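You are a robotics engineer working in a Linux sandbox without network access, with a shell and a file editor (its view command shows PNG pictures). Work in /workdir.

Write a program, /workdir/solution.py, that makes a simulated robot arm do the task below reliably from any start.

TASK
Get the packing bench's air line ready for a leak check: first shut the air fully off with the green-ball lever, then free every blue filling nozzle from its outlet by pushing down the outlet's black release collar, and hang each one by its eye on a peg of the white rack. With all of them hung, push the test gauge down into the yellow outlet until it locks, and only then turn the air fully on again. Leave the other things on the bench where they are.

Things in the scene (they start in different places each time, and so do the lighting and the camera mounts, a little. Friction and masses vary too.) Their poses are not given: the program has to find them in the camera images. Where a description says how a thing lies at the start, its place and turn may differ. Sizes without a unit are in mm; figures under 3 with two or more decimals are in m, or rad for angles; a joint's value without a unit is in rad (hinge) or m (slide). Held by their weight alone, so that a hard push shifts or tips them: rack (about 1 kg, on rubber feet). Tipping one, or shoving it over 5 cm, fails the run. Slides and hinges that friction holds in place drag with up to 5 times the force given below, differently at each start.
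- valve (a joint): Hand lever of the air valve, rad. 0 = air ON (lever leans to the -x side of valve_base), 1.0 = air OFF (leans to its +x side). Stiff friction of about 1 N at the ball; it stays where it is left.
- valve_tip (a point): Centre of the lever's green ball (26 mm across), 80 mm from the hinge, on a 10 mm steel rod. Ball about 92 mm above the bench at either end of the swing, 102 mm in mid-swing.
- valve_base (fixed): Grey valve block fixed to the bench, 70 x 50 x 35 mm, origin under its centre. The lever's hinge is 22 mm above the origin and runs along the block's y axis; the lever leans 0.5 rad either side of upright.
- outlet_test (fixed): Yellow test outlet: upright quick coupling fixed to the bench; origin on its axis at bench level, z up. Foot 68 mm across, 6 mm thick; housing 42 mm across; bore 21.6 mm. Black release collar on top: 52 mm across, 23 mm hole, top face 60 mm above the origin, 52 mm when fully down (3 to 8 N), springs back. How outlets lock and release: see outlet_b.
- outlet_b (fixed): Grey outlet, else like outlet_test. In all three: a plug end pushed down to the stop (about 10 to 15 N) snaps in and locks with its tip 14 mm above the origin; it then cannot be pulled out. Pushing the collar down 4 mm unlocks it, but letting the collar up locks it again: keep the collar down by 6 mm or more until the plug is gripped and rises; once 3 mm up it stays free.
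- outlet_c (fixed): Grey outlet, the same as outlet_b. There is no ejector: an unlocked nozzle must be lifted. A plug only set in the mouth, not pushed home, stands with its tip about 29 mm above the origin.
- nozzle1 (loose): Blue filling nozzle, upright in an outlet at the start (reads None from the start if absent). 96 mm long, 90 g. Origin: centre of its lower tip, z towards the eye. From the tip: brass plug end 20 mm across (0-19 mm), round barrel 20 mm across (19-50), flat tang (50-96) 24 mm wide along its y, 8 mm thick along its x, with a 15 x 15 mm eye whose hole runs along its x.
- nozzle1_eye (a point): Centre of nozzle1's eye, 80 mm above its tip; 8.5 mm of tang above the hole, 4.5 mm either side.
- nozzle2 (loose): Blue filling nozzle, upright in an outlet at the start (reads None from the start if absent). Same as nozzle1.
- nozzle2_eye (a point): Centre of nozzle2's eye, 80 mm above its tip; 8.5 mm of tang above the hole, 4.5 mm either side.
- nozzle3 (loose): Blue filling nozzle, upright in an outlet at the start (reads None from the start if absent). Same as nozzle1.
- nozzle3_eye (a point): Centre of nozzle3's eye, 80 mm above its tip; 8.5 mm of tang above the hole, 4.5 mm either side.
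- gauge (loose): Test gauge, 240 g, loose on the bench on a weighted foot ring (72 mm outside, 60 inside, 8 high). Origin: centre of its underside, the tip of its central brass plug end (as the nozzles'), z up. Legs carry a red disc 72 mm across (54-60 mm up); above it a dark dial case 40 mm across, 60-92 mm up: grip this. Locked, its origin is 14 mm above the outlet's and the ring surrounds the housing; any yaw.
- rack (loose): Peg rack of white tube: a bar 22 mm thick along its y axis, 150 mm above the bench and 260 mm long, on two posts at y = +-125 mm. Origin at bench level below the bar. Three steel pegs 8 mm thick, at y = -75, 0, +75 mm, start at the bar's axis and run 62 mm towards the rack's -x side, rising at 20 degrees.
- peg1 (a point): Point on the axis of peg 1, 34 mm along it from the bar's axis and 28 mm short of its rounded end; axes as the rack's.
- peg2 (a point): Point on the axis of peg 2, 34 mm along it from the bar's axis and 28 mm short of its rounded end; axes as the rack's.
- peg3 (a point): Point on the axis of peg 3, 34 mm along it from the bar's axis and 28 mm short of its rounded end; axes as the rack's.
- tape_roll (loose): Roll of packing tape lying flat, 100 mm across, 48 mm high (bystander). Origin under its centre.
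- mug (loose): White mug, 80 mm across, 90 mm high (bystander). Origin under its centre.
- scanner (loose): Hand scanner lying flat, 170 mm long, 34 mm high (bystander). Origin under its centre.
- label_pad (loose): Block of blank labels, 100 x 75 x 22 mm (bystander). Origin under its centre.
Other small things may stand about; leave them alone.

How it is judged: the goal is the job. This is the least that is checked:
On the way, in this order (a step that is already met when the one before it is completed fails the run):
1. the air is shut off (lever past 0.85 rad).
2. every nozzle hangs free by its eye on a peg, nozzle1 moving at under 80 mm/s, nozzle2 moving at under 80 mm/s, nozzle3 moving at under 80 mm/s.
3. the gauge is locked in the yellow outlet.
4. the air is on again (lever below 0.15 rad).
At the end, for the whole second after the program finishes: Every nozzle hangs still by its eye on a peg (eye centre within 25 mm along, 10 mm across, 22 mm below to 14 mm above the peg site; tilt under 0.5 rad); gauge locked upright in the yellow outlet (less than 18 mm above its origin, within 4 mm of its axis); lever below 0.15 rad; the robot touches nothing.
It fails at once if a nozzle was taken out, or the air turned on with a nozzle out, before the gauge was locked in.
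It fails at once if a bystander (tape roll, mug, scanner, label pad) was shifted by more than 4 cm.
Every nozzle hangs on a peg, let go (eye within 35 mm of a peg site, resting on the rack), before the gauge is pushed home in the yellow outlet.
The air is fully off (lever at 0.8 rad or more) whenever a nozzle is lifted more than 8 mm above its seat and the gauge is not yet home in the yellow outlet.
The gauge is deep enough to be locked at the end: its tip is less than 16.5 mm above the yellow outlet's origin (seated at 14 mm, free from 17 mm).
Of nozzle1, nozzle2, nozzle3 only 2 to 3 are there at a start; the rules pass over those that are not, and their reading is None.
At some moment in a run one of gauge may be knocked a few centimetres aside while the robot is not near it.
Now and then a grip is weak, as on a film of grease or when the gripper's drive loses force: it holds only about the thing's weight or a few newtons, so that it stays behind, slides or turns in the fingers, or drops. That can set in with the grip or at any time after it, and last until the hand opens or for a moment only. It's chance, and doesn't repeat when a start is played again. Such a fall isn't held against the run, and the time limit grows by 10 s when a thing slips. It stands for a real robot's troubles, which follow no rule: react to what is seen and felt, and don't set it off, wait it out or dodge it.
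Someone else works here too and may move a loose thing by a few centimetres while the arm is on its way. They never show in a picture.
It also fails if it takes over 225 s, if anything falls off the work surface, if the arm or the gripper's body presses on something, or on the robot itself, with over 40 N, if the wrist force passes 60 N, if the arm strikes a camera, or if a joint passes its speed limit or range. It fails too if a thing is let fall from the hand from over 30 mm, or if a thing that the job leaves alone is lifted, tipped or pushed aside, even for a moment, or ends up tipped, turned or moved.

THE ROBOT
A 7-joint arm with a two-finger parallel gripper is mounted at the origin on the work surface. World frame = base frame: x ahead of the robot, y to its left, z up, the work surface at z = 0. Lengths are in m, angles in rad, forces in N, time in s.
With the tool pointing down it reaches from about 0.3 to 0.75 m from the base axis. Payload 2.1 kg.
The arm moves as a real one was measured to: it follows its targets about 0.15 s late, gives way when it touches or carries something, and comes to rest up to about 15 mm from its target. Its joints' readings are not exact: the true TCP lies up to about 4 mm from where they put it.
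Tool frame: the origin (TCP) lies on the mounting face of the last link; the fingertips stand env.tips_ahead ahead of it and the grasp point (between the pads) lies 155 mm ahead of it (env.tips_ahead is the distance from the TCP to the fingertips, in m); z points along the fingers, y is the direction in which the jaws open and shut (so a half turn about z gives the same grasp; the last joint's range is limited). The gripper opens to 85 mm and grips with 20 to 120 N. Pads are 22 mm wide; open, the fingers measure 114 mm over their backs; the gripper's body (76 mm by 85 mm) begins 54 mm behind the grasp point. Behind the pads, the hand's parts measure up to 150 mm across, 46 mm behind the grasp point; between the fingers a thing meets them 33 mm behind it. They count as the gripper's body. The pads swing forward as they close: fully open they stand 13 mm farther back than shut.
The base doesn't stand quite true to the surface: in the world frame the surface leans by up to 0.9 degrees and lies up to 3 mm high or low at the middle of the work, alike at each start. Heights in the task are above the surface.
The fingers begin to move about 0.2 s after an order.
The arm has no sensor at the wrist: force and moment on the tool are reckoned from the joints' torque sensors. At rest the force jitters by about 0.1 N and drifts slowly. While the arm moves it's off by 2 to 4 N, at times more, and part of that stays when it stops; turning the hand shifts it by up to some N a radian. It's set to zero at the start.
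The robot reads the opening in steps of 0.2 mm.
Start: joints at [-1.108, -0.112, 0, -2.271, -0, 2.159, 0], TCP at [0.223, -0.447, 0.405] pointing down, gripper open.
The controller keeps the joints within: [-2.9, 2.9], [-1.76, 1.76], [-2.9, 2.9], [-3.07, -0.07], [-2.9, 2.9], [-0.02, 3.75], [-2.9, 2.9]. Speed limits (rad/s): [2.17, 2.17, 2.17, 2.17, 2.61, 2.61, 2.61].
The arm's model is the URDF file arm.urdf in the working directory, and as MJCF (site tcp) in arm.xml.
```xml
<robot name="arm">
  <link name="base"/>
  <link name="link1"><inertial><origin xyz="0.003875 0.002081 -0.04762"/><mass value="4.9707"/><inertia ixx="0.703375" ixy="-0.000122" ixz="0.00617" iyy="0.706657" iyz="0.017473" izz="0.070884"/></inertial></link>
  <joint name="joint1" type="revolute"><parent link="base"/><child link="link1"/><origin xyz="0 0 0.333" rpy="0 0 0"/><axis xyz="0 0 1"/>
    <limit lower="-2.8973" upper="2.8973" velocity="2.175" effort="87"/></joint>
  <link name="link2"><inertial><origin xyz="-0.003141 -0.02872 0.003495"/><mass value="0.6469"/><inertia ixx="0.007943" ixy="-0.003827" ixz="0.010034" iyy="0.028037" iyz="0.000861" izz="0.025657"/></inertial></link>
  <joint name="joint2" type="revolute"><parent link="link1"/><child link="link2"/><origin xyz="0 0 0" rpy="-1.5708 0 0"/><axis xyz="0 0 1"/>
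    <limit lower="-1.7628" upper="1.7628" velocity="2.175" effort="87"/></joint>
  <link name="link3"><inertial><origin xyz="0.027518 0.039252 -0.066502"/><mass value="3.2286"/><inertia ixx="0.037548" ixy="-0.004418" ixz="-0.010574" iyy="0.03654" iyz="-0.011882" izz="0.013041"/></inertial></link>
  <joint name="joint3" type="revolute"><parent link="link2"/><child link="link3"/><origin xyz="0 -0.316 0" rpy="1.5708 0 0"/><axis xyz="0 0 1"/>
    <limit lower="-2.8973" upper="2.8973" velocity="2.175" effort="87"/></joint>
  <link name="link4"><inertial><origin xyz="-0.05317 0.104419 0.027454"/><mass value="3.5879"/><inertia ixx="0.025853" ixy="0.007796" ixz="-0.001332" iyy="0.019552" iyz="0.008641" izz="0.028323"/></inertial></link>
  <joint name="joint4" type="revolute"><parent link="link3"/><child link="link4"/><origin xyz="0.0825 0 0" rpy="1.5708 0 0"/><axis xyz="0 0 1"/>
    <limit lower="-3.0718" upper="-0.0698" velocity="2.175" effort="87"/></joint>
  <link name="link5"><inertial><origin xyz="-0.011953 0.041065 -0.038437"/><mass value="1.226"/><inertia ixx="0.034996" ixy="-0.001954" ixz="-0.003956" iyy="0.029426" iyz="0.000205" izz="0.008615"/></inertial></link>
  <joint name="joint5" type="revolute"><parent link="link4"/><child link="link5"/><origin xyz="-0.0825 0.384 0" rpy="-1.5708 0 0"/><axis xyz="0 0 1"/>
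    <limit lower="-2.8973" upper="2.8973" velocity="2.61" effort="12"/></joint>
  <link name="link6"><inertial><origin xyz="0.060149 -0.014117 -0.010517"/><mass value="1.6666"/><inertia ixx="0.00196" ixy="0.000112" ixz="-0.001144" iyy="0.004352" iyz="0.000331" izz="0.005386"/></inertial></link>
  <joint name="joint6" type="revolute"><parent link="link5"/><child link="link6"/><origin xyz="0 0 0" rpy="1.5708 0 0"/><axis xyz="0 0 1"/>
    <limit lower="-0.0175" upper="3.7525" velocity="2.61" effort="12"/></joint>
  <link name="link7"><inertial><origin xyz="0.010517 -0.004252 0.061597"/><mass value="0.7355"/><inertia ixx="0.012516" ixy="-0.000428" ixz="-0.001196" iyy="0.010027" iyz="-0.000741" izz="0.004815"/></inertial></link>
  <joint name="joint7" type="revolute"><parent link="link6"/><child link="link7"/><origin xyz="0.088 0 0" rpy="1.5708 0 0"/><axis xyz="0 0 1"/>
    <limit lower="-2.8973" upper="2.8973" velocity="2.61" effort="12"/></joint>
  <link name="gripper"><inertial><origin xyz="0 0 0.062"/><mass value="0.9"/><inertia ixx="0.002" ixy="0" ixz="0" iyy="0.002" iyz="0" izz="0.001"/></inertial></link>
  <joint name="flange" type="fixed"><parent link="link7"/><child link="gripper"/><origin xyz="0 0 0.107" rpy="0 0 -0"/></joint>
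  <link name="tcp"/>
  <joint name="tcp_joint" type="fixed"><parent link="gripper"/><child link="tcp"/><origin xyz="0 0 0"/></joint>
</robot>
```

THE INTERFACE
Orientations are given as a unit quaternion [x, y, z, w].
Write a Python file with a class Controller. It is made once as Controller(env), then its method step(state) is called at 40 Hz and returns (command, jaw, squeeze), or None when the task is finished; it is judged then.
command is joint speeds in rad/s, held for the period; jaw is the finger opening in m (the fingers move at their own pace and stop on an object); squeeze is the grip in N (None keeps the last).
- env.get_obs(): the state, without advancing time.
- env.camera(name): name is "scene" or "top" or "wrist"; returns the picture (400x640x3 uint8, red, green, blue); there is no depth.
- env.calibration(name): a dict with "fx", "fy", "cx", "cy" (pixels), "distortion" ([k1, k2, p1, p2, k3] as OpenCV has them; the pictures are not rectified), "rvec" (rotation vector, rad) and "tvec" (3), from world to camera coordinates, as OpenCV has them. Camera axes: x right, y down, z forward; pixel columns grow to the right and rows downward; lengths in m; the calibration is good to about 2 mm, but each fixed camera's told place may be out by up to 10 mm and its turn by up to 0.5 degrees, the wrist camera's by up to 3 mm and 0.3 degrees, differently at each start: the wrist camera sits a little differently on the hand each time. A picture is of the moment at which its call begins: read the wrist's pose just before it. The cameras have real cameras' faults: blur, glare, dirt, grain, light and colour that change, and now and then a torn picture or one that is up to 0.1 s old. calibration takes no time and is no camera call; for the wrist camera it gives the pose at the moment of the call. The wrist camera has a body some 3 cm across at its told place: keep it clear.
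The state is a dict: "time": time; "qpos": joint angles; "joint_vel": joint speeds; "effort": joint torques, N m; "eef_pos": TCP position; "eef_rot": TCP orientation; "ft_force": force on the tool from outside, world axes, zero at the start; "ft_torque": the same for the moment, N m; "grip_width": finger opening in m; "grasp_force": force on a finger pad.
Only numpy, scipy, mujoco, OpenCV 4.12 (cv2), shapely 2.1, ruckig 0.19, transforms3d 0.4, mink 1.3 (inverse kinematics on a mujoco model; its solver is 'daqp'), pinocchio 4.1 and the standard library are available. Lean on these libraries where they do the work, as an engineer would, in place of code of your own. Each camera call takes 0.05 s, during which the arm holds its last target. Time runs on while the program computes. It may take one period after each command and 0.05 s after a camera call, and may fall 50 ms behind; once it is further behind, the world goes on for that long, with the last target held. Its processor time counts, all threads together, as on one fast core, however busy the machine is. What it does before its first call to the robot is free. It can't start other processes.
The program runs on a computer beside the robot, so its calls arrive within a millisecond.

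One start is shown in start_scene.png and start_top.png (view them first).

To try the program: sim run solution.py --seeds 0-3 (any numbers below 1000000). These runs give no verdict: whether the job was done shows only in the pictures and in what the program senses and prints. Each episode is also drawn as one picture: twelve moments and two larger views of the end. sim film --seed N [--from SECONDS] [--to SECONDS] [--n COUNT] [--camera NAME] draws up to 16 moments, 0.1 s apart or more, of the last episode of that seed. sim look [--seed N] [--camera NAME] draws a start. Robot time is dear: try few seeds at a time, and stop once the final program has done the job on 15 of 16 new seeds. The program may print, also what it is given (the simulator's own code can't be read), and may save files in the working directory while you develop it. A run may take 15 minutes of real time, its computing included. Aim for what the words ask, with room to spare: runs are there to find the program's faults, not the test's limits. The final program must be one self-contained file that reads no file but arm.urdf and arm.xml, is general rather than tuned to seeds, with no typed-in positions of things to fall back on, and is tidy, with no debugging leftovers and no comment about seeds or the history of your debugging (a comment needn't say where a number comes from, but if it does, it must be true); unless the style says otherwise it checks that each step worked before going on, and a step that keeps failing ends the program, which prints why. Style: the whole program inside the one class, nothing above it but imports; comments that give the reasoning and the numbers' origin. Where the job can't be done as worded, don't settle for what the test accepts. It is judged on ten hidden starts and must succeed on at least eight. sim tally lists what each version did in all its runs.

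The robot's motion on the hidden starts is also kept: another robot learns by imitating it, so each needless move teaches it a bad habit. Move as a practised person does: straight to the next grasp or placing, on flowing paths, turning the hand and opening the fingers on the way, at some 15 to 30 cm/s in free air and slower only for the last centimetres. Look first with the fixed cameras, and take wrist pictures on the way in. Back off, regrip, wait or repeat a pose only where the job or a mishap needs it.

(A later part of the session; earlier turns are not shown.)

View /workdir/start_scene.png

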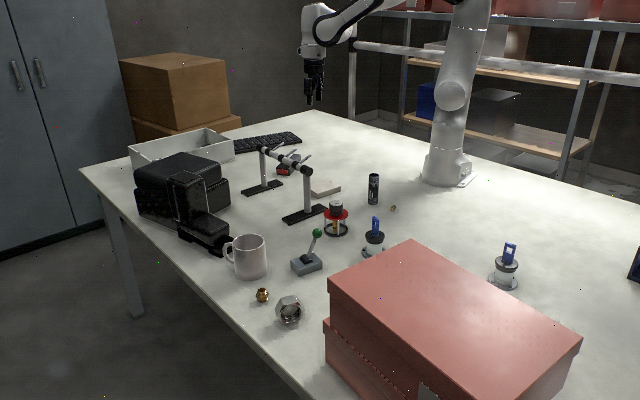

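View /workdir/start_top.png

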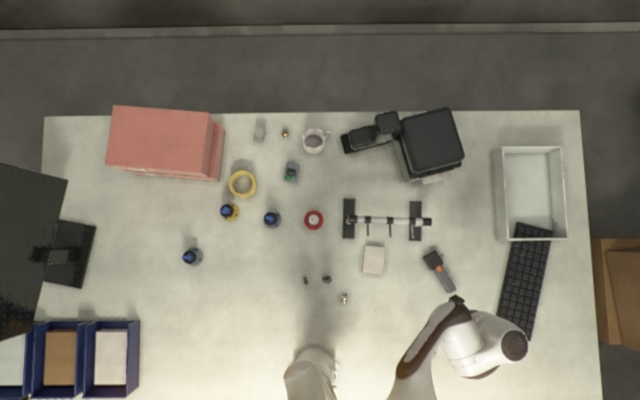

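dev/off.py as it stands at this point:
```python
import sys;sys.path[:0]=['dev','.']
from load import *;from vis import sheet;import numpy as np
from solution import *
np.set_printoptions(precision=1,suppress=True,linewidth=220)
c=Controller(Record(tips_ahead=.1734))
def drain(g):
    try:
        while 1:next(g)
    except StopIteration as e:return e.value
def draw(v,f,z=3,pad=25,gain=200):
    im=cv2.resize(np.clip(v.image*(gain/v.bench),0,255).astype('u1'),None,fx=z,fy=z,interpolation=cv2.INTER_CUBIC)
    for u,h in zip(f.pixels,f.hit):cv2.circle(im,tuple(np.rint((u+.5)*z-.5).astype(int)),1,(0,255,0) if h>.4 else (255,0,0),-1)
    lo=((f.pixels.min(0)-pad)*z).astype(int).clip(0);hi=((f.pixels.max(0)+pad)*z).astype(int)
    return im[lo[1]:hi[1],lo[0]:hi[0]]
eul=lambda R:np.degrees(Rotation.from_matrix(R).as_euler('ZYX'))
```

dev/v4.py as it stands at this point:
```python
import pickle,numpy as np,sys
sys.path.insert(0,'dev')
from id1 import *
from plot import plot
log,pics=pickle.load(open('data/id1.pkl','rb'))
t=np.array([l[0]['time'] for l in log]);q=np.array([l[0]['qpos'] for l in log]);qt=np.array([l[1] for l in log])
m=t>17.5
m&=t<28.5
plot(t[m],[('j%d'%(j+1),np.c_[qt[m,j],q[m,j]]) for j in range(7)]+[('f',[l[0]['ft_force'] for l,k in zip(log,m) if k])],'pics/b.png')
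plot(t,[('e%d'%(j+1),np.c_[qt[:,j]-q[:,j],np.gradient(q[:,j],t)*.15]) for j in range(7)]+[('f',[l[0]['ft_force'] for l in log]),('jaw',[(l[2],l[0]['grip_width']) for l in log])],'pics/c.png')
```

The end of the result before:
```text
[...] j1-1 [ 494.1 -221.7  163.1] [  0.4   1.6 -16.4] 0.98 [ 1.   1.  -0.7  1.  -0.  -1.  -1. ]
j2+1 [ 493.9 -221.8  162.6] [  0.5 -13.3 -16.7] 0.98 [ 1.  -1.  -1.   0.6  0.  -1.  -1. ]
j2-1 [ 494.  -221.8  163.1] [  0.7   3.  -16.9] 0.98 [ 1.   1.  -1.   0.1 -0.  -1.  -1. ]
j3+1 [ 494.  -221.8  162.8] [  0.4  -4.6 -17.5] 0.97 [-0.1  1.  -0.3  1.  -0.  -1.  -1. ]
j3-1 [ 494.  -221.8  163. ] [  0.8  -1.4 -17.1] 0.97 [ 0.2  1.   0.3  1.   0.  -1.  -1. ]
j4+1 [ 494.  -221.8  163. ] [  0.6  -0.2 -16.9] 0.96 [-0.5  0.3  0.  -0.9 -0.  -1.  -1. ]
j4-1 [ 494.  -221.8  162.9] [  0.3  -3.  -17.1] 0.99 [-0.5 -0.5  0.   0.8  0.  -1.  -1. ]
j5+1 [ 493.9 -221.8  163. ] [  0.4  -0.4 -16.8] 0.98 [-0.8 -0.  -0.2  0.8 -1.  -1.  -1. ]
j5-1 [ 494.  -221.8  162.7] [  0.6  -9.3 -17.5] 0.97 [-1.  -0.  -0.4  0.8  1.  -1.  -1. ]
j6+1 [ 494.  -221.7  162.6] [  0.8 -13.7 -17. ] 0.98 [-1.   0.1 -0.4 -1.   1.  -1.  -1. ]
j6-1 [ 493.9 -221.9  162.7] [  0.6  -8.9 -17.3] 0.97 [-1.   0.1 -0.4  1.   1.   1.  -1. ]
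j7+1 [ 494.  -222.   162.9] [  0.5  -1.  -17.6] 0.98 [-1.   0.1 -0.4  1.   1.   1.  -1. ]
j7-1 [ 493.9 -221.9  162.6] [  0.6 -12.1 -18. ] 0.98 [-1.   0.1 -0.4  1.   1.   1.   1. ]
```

```bash
cd /workdir; cat > dev/t4.py <<'E'
from off import *
import pickle,itertools
d=load(0);d1=load(1)
def shape(a,r=17,h=13,z=22,top=35,bx=34.5,by=24):
    b=c.ball_at(a);hub=c.rod((0,-h,z),(0,h,z),r,72);hub=hub[hub[:,2]>=top/1000-1e-4]
    return [(c.DARK,c.box((-bx,bx),(-by,by),(0,top-1))),(c.STEEL,hub),(c.HIDE,c.rod(c.ball_at(a)*.25+np.array([0,0,22*.75]),b,6,8)),(c.GREEN,c.ball(b,12.7))]
L=[]
for dd,n,a,p,y in [(d,2,0,(604,94,1),.53),(d,3,0,(604,94,1),.53),(d,4,1,(604,94,1),.53),(d,52,1,(604,94,1),.53),(d,57,1,(604,94,1),.53),(d,60,0,(604,94,1),.53),(d1,1,0,(545,52,1),.15),(d1,5,0,(545,52,1),.15)]:
    v=dd['pics'][n];S=shape(a);S0=[S[0],S[2],S[3]]
    R,p,sc=drain(c.search(v,S0,[(c.turn(y+k*.05),np.array(p)/1e3) for k in range(-3,4)],24));f=drain(c.fit(v,S0,R,p,[.01,.01,.004,.005,.005,.2]))
    print(n,f.p*1e3,eul(f.R),f.by_paint)
    im=cv2.resize(np.clip(v.image*(200/v.bench),0,255).astype('u1'),None,fx=4,fy=4,interpolation=cv2.INTER_CUBIC)
    for _,P in S:cv2.polylines(im,[cv2.convexHull((c.project(v,P@f.R.T+f.p)*4+1.5).astype('i4'))],True,(255,0,0))
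    u=(f.pixels.mean(0)*4).astype(int).clip(310);L.append(im[u[1]-310:u[1]+310,u[0]-310:u[0]+310])
sheet(L,'pics/a.png')
E
python3 dev/t4.py
```

View /workdir/pics/a.png

```text
2 [610.   89.1   0.8] [22.1  0.2  0. ] {np.int64(3): np.float64(0.3254979576906617), np.int64(7): np.float64(0.7939442398826888)}
3 [612.4  89.1  -0.5] [17.1  0.2 -0.3] {np.int64(3): np.float64(0.20509521961220709), np.int64(7): np.float64(0.8702524893698789)}
4 [606.6  94.3  -0.7] [34.7  0.4 -0.3] {np.int64(3): np.float64(0.2697944671992866), np.int64(7): np.float64(0.8235330078961595)}
52 [604.8  94.4  -2. ] [30.6  0.3 -0.1] {np.int64(3): np.float64(0.7182719288705923), np.int64(7): np.float64(0.33301788295546203)}
57 [605.5  91.9   5.1] [37.3  0.3 -0.1] {np.int64(3): np.float64(0.34070381885919165), np.int64(7): np.float64(0.7840910012524409)}
60 [607.   93.3  -2.9] [27.1  0.9 -0.6] {np.int64(3): np.float64(0.30549698324059443), np.int64(7): np.float64(0.8084949926670131)}
1 [546.3  44.2  -3. ] [-3.4  0.1  0. ] {np.int64(3): np.float64(0.2913809078880877), np.int64(7): np.float64(0.8904239165780526)}
5 [545.   49.8  -0.5] [4.7 0.4 0. ] {np.int64(3): np.float64(0.2310457188036421), np.int64(7): np.float64(0.9179226766166331)}
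```

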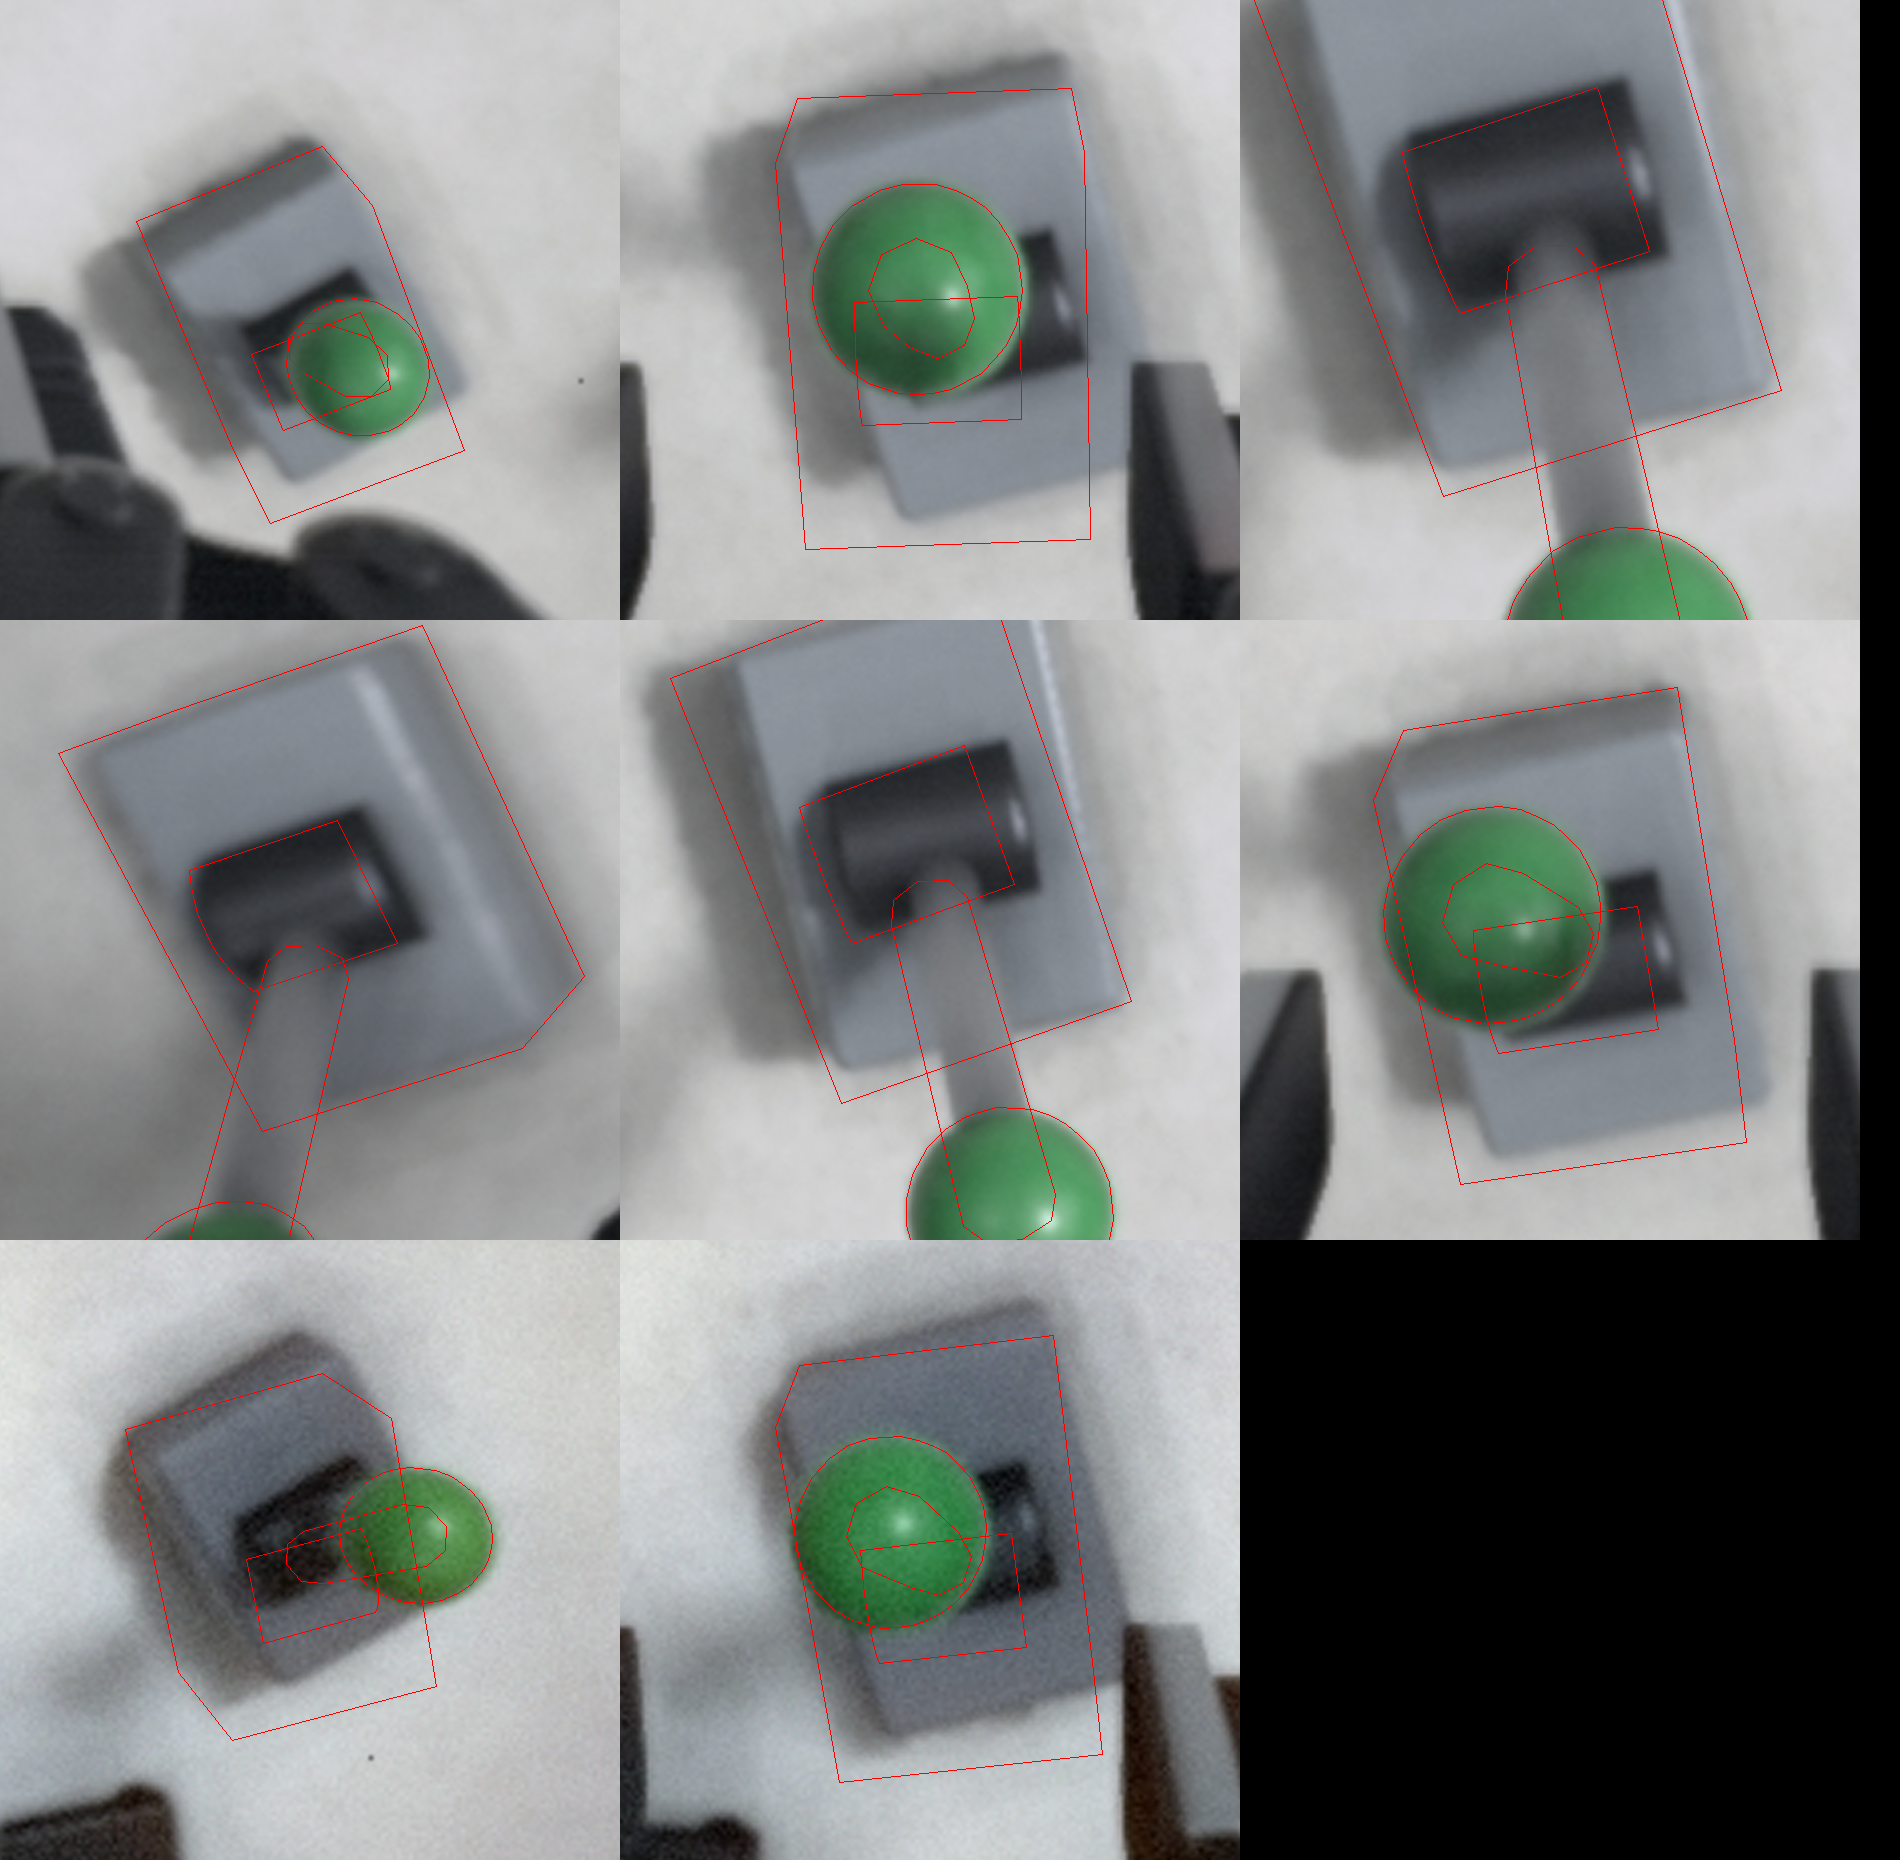

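```bash
cd /workdir; cat > dev/t5.py <<'E'
from off import *
import pickle
d=load(0);log,pics=pickle.load(open('data/id1.pkl','rb'));vs=[]
for k in(3,5,7,8,0):
    _,st,cal,im=pics[k];v=c.make_view(im,cal);c.state=st;Rt,pt=c.tool();v.t=v.t+v.R@Rt@d['mount']
    for _,P in c.hand_shape():cv2.fillConvexPoly(v.mask,cv2.convexHull(c.project(v,P@Rt.T+pt).astype('i4')),1)
    v.a=.05;vs.append(v)
for n,a in((5,1),(9,1),(57,1),(61,0),(31,1)):v=d['pics'][n];v.a=a;vs.append(v)
def shape(x,a):
    bx,by,top,r,h,z=x;b=c.ball_at(a);t=np.arcsin(np.clip((top-z)/r,-1,1));t=np.linspace(t,np.pi-t,16)
    hub=np.vstack([np.c_[r*np.cos(t),np.full(16,y),z+r*np.sin(t)] for y in(-h,h)])/1000
    return [(c.DARK,c.box((-bx,bx),(-by,by),(0,top))),(9,hub),(c.HIDE,np.vstack([c.rod(b*.15+np.array([0,0,22*.85]),b,6,8)])),(c.HIDE,c.ball(b,15))]
c.TINT[9]=c.TINT[3]
x=np.array([34,24,28,15,14,22.]);R,p=c.turn(.53),np.array([.604,.095,0])
for reach in(8,8,8,6,5,5,3,3,3,2.5,2.5):
    A=[];b=[]
    for v in vs:
        P,n,cc=c.outline(v,shape(x,v.a),R,p);arm=P@R.T;uv=c.project(v,arm+p);r,g=c.edges(v,uv,n,cc,reach)
        Jp=np.stack([((c.project(v,arm+p+e*1e-5)-uv)*n).sum(1)/1e-5 for e in np.eye(3)],1);J=np.c_[np.zeros((len(P),6)),Jp,np.cross(arm,Jp)[:,2]]
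        for j in range(6):
            xx=x.copy();xx[j]+=.2;P2,n2,c2=c.outline(v,shape(xx,v.a),R,p,.7);u2=c.project(v,P2@R.T+p)
            m=(np.linalg.norm(uv[:,None]-u2,axis=2)+9*(cc[:,None]!=c2)+3*(1-n@n2.T));J[:,j]=((u2[m.argmin(1)]-uv)*n).sum(1)/.2*(m.min(1)<1.5)
        w=np.sqrt(g*g/(g*g+.015**2)/(1+(r/(reach/4))**2));A.append(J*w[:,None]);b.append(r*w)
    s=np.linalg.lstsq(np.vstack(A+[np.diag([1,1,1,1,1,2,1,1,3000,1])]),np.r_[np.concatenate(b),np.zeros(10)],rcond=None)[0];x+=s[:6];p=p+s[6:9];R=c.turn(s[9])@R
print(x,p*1e3,eul(R));L=[]
for v in vs:
    f=drain(c.fit(v,shape(x,v.a),R,p,[.01,.01,.003,.003,.003,.2]));print((f.p-p)*1e3,eul(f.R),'%.2f'%f.good);L.append(draw(v,f,3))
    b=p+R@c.ball_at(v.a)/1e3;S=[(c.GREEN,c.ball(0,12.9))];_,b,_=drain(c.search(v,S,[(R,b)],30));f=drain(c.fit(v,S,R,b,[.01,.01,.01,1e-3,1e-3,1e-3]));print('      ball',f and R.T@(f.p-p)*1e3)
sheet(L,'pics/a.png')
E
python3 dev/t5.py
```

View /workdir/pics/a.png

```text
[35.1 23.4 24.3 11.7 14.2 25. ] [605.8  93.6   0.8] [30.6  0.   0. ]
[ 0.3  0.2 -1.3] [30.9  0.   0. ] 0.61
      ball [-33.2  -0.6  83.5]
[ 1.3 -0.6 -2. ] [31.1  0.  -0. ] 0.77
      ball [-30.7  -5.1  84.9]
[-0.7  0.5  2. ] [30.8 -0.  -0. ] 0.80
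      ball [-38.4  -4.8  86.2]
[-0.5  0.8  1.5] [30.9 -0.  -0. ] 0.81
Traceback (most recent call last):
  File "/workdir/dev/t5.py", line 28, in <module>
    b=p+R@c.ball_at(v.a)/1e3;S=[(c.GREEN,c.ball(0,12.9))];_,b,_=drain(c.search(v,S,[(R,b)],30));f=drain(c.fit(v,S,R,b,[.01,.01,.01,1e-3,1e-3,1e-3]));print('      ball',f and R.T@(f.p-p)*1e3)
                                                                                                  ~~~~~^^^^^^^^^^^^^^^^^^^^^^^^^^^^^^^^^^^^^^^^^^^^^
  File "/workdir/dev/off.py", line 8, in drain
    while 1:next(g)
            ~~~~^^^
  File "/workdir/solution.py", line 770, in fit
    points, normals, paints = self.outline(view, shape, R, p)
                              ~~~~~~~~~~~~^^^^^^^^^^^^^^^^^^^
  File "/workdir/solution.py", line 721, in outline
    camera = R.T @ (-view.R.T @ view.t - p)
                    ~~~~~~~~~~~~~~~~~~~^~~
TypeError: unsupported operand type(s) for -: 'float' and 'NoneType'
```

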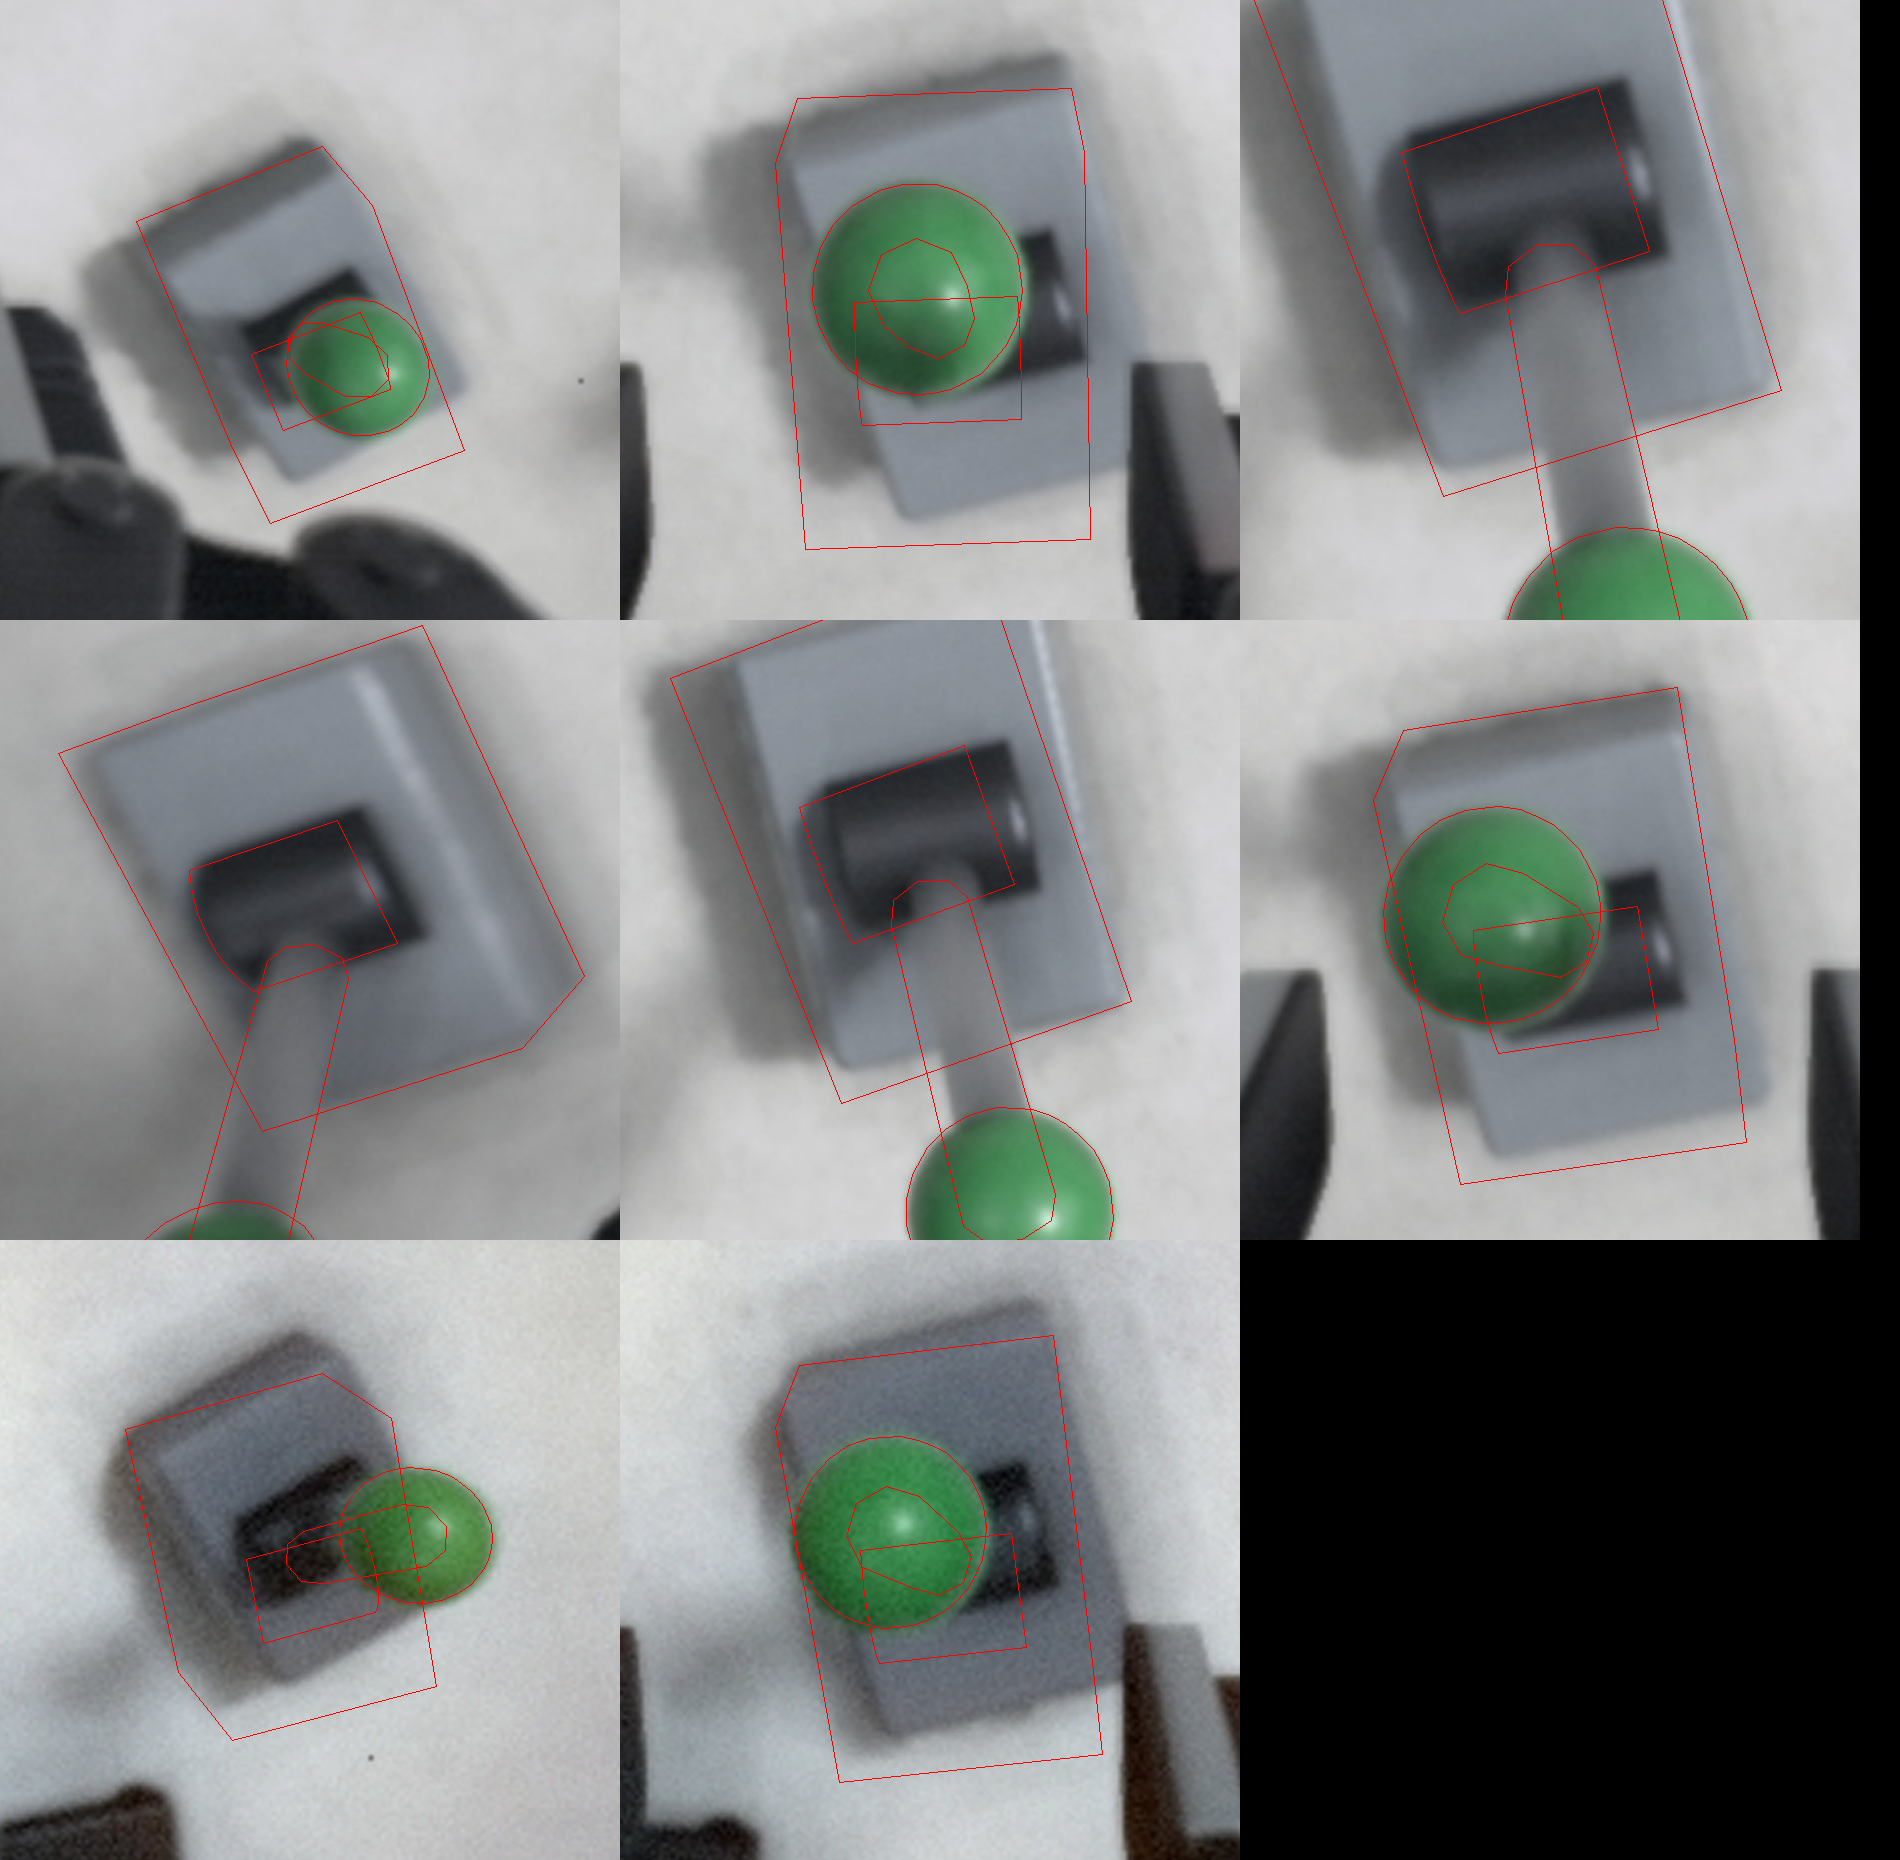

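```bash
cd /workdir; cat > dev/t6.py <<'E'
from off import *
d=load(0);d1=load(1)
def shape(a):
    b=c.ball_at(a);hub=c.rod((0,-14.3,23.5),(0,14.3,23.5),12.3);hub=hub[hub[:,2]>.023]
    return [(c.DARK,c.box((-34.8,34.8),(-24,24),(0,24))),(9,hub),(c.HIDE,c.rod(b*.15+np.array([0,0,22*.85]),b,6,8)),(c.HIDE,c.ball(b,16))]
c.TINT[9]=c.TINT[3];L=[]
for dd,n,a,p,y in [(d,n,a,(604,94,1),.3) for n,a in((1,0),(2,0),(3,0),(4,1),(52,1),(57,1),(60,0))]+[(d1,n,0,(545,52,1),0) for n in range(1,6)]:
    v=dd['pics'][n];S=shape(a)
    R,p,sc=drain(c.search(v,S,[(c.turn(y+k*.13),np.array(p)/1e3) for k in range(-5,6)],40));f=drain(c.fit(v,S,R,p,[.01,.01,.002,.005,.005,.2]));L.append(draw(v,f))
    b=f.p+f.R@c.ball_at(a)/1e3;S=[(c.GREEN,c.ball(0,12.4))];_,b,_=drain(c.search(v,S,[(R,b)],30));g=drain(c.fit(v,S,R,b,[.01,.01,.0005,1e-3,1e-3,1e-3]))
    print(n,f.p*1e3,eul(f.R),'%.2f'%f.good,f.R.T@(g.p-f.p)*1e3,'%.2f'%g.good)
sheet(L,'pics/a.png')
E
python3 dev/t6.py
```

View /workdir/pics/a.png

```text
1 [606.1  87.1   1.5] [23.2  0.  -0.1] 0.56 [-35.3   0.   92.2] 0.88
2 [607.9  87.8   1. ] [22.8  0.  -0. ] 0.43 [-35.    0.8  92.2] 0.89
3 [607.4  92.8   2. ] [31.4  0.  -0. ] 0.61 [-35.4   4.6  92.4] 0.86
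4 [607.4  94.    2.2] [30.7  0.1 -0. ] 0.56 [37.2  4.3 91.9] 0.86
52 [604.5  95.7   2.9] [31.5  0.   0.1] 0.72 [38.2  1.9 92.1] 0.67
57 [605.8  93.5   3. ] [30.5  0.2 -0. ] 0.56 [38.1  3.6 92.4] 0.92
60 [604.8  95.4   0.8] [30.8  0.  -0.1] 0.58 [-36.8   0.9  92.2] 0.81
1 [537.   44.2   2.7] [ 0.3 -0.  -0.1] 0.46 [-31.8   0.4  92.1] 0.86
2 [538.8  44.2   1.8] [-2.4 -0.  -0. ] 0.45 [-32.2  -0.2  92.2] 0.83
3 [542.3  43.2   1.3] [-9.2 -0.   0. ] 0.35 [-34.7  -2.9  92.2] 0.91
4 [540.   52.9   0.2] [13.3 -0.  -0. ] 0.69 [-32.7   1.   92.2] 0.90
5 [539.5  53.3   0.3] [13.5 -0.1 -0.1] 0.80 [-32.9   1.   92.5] 0.92
```

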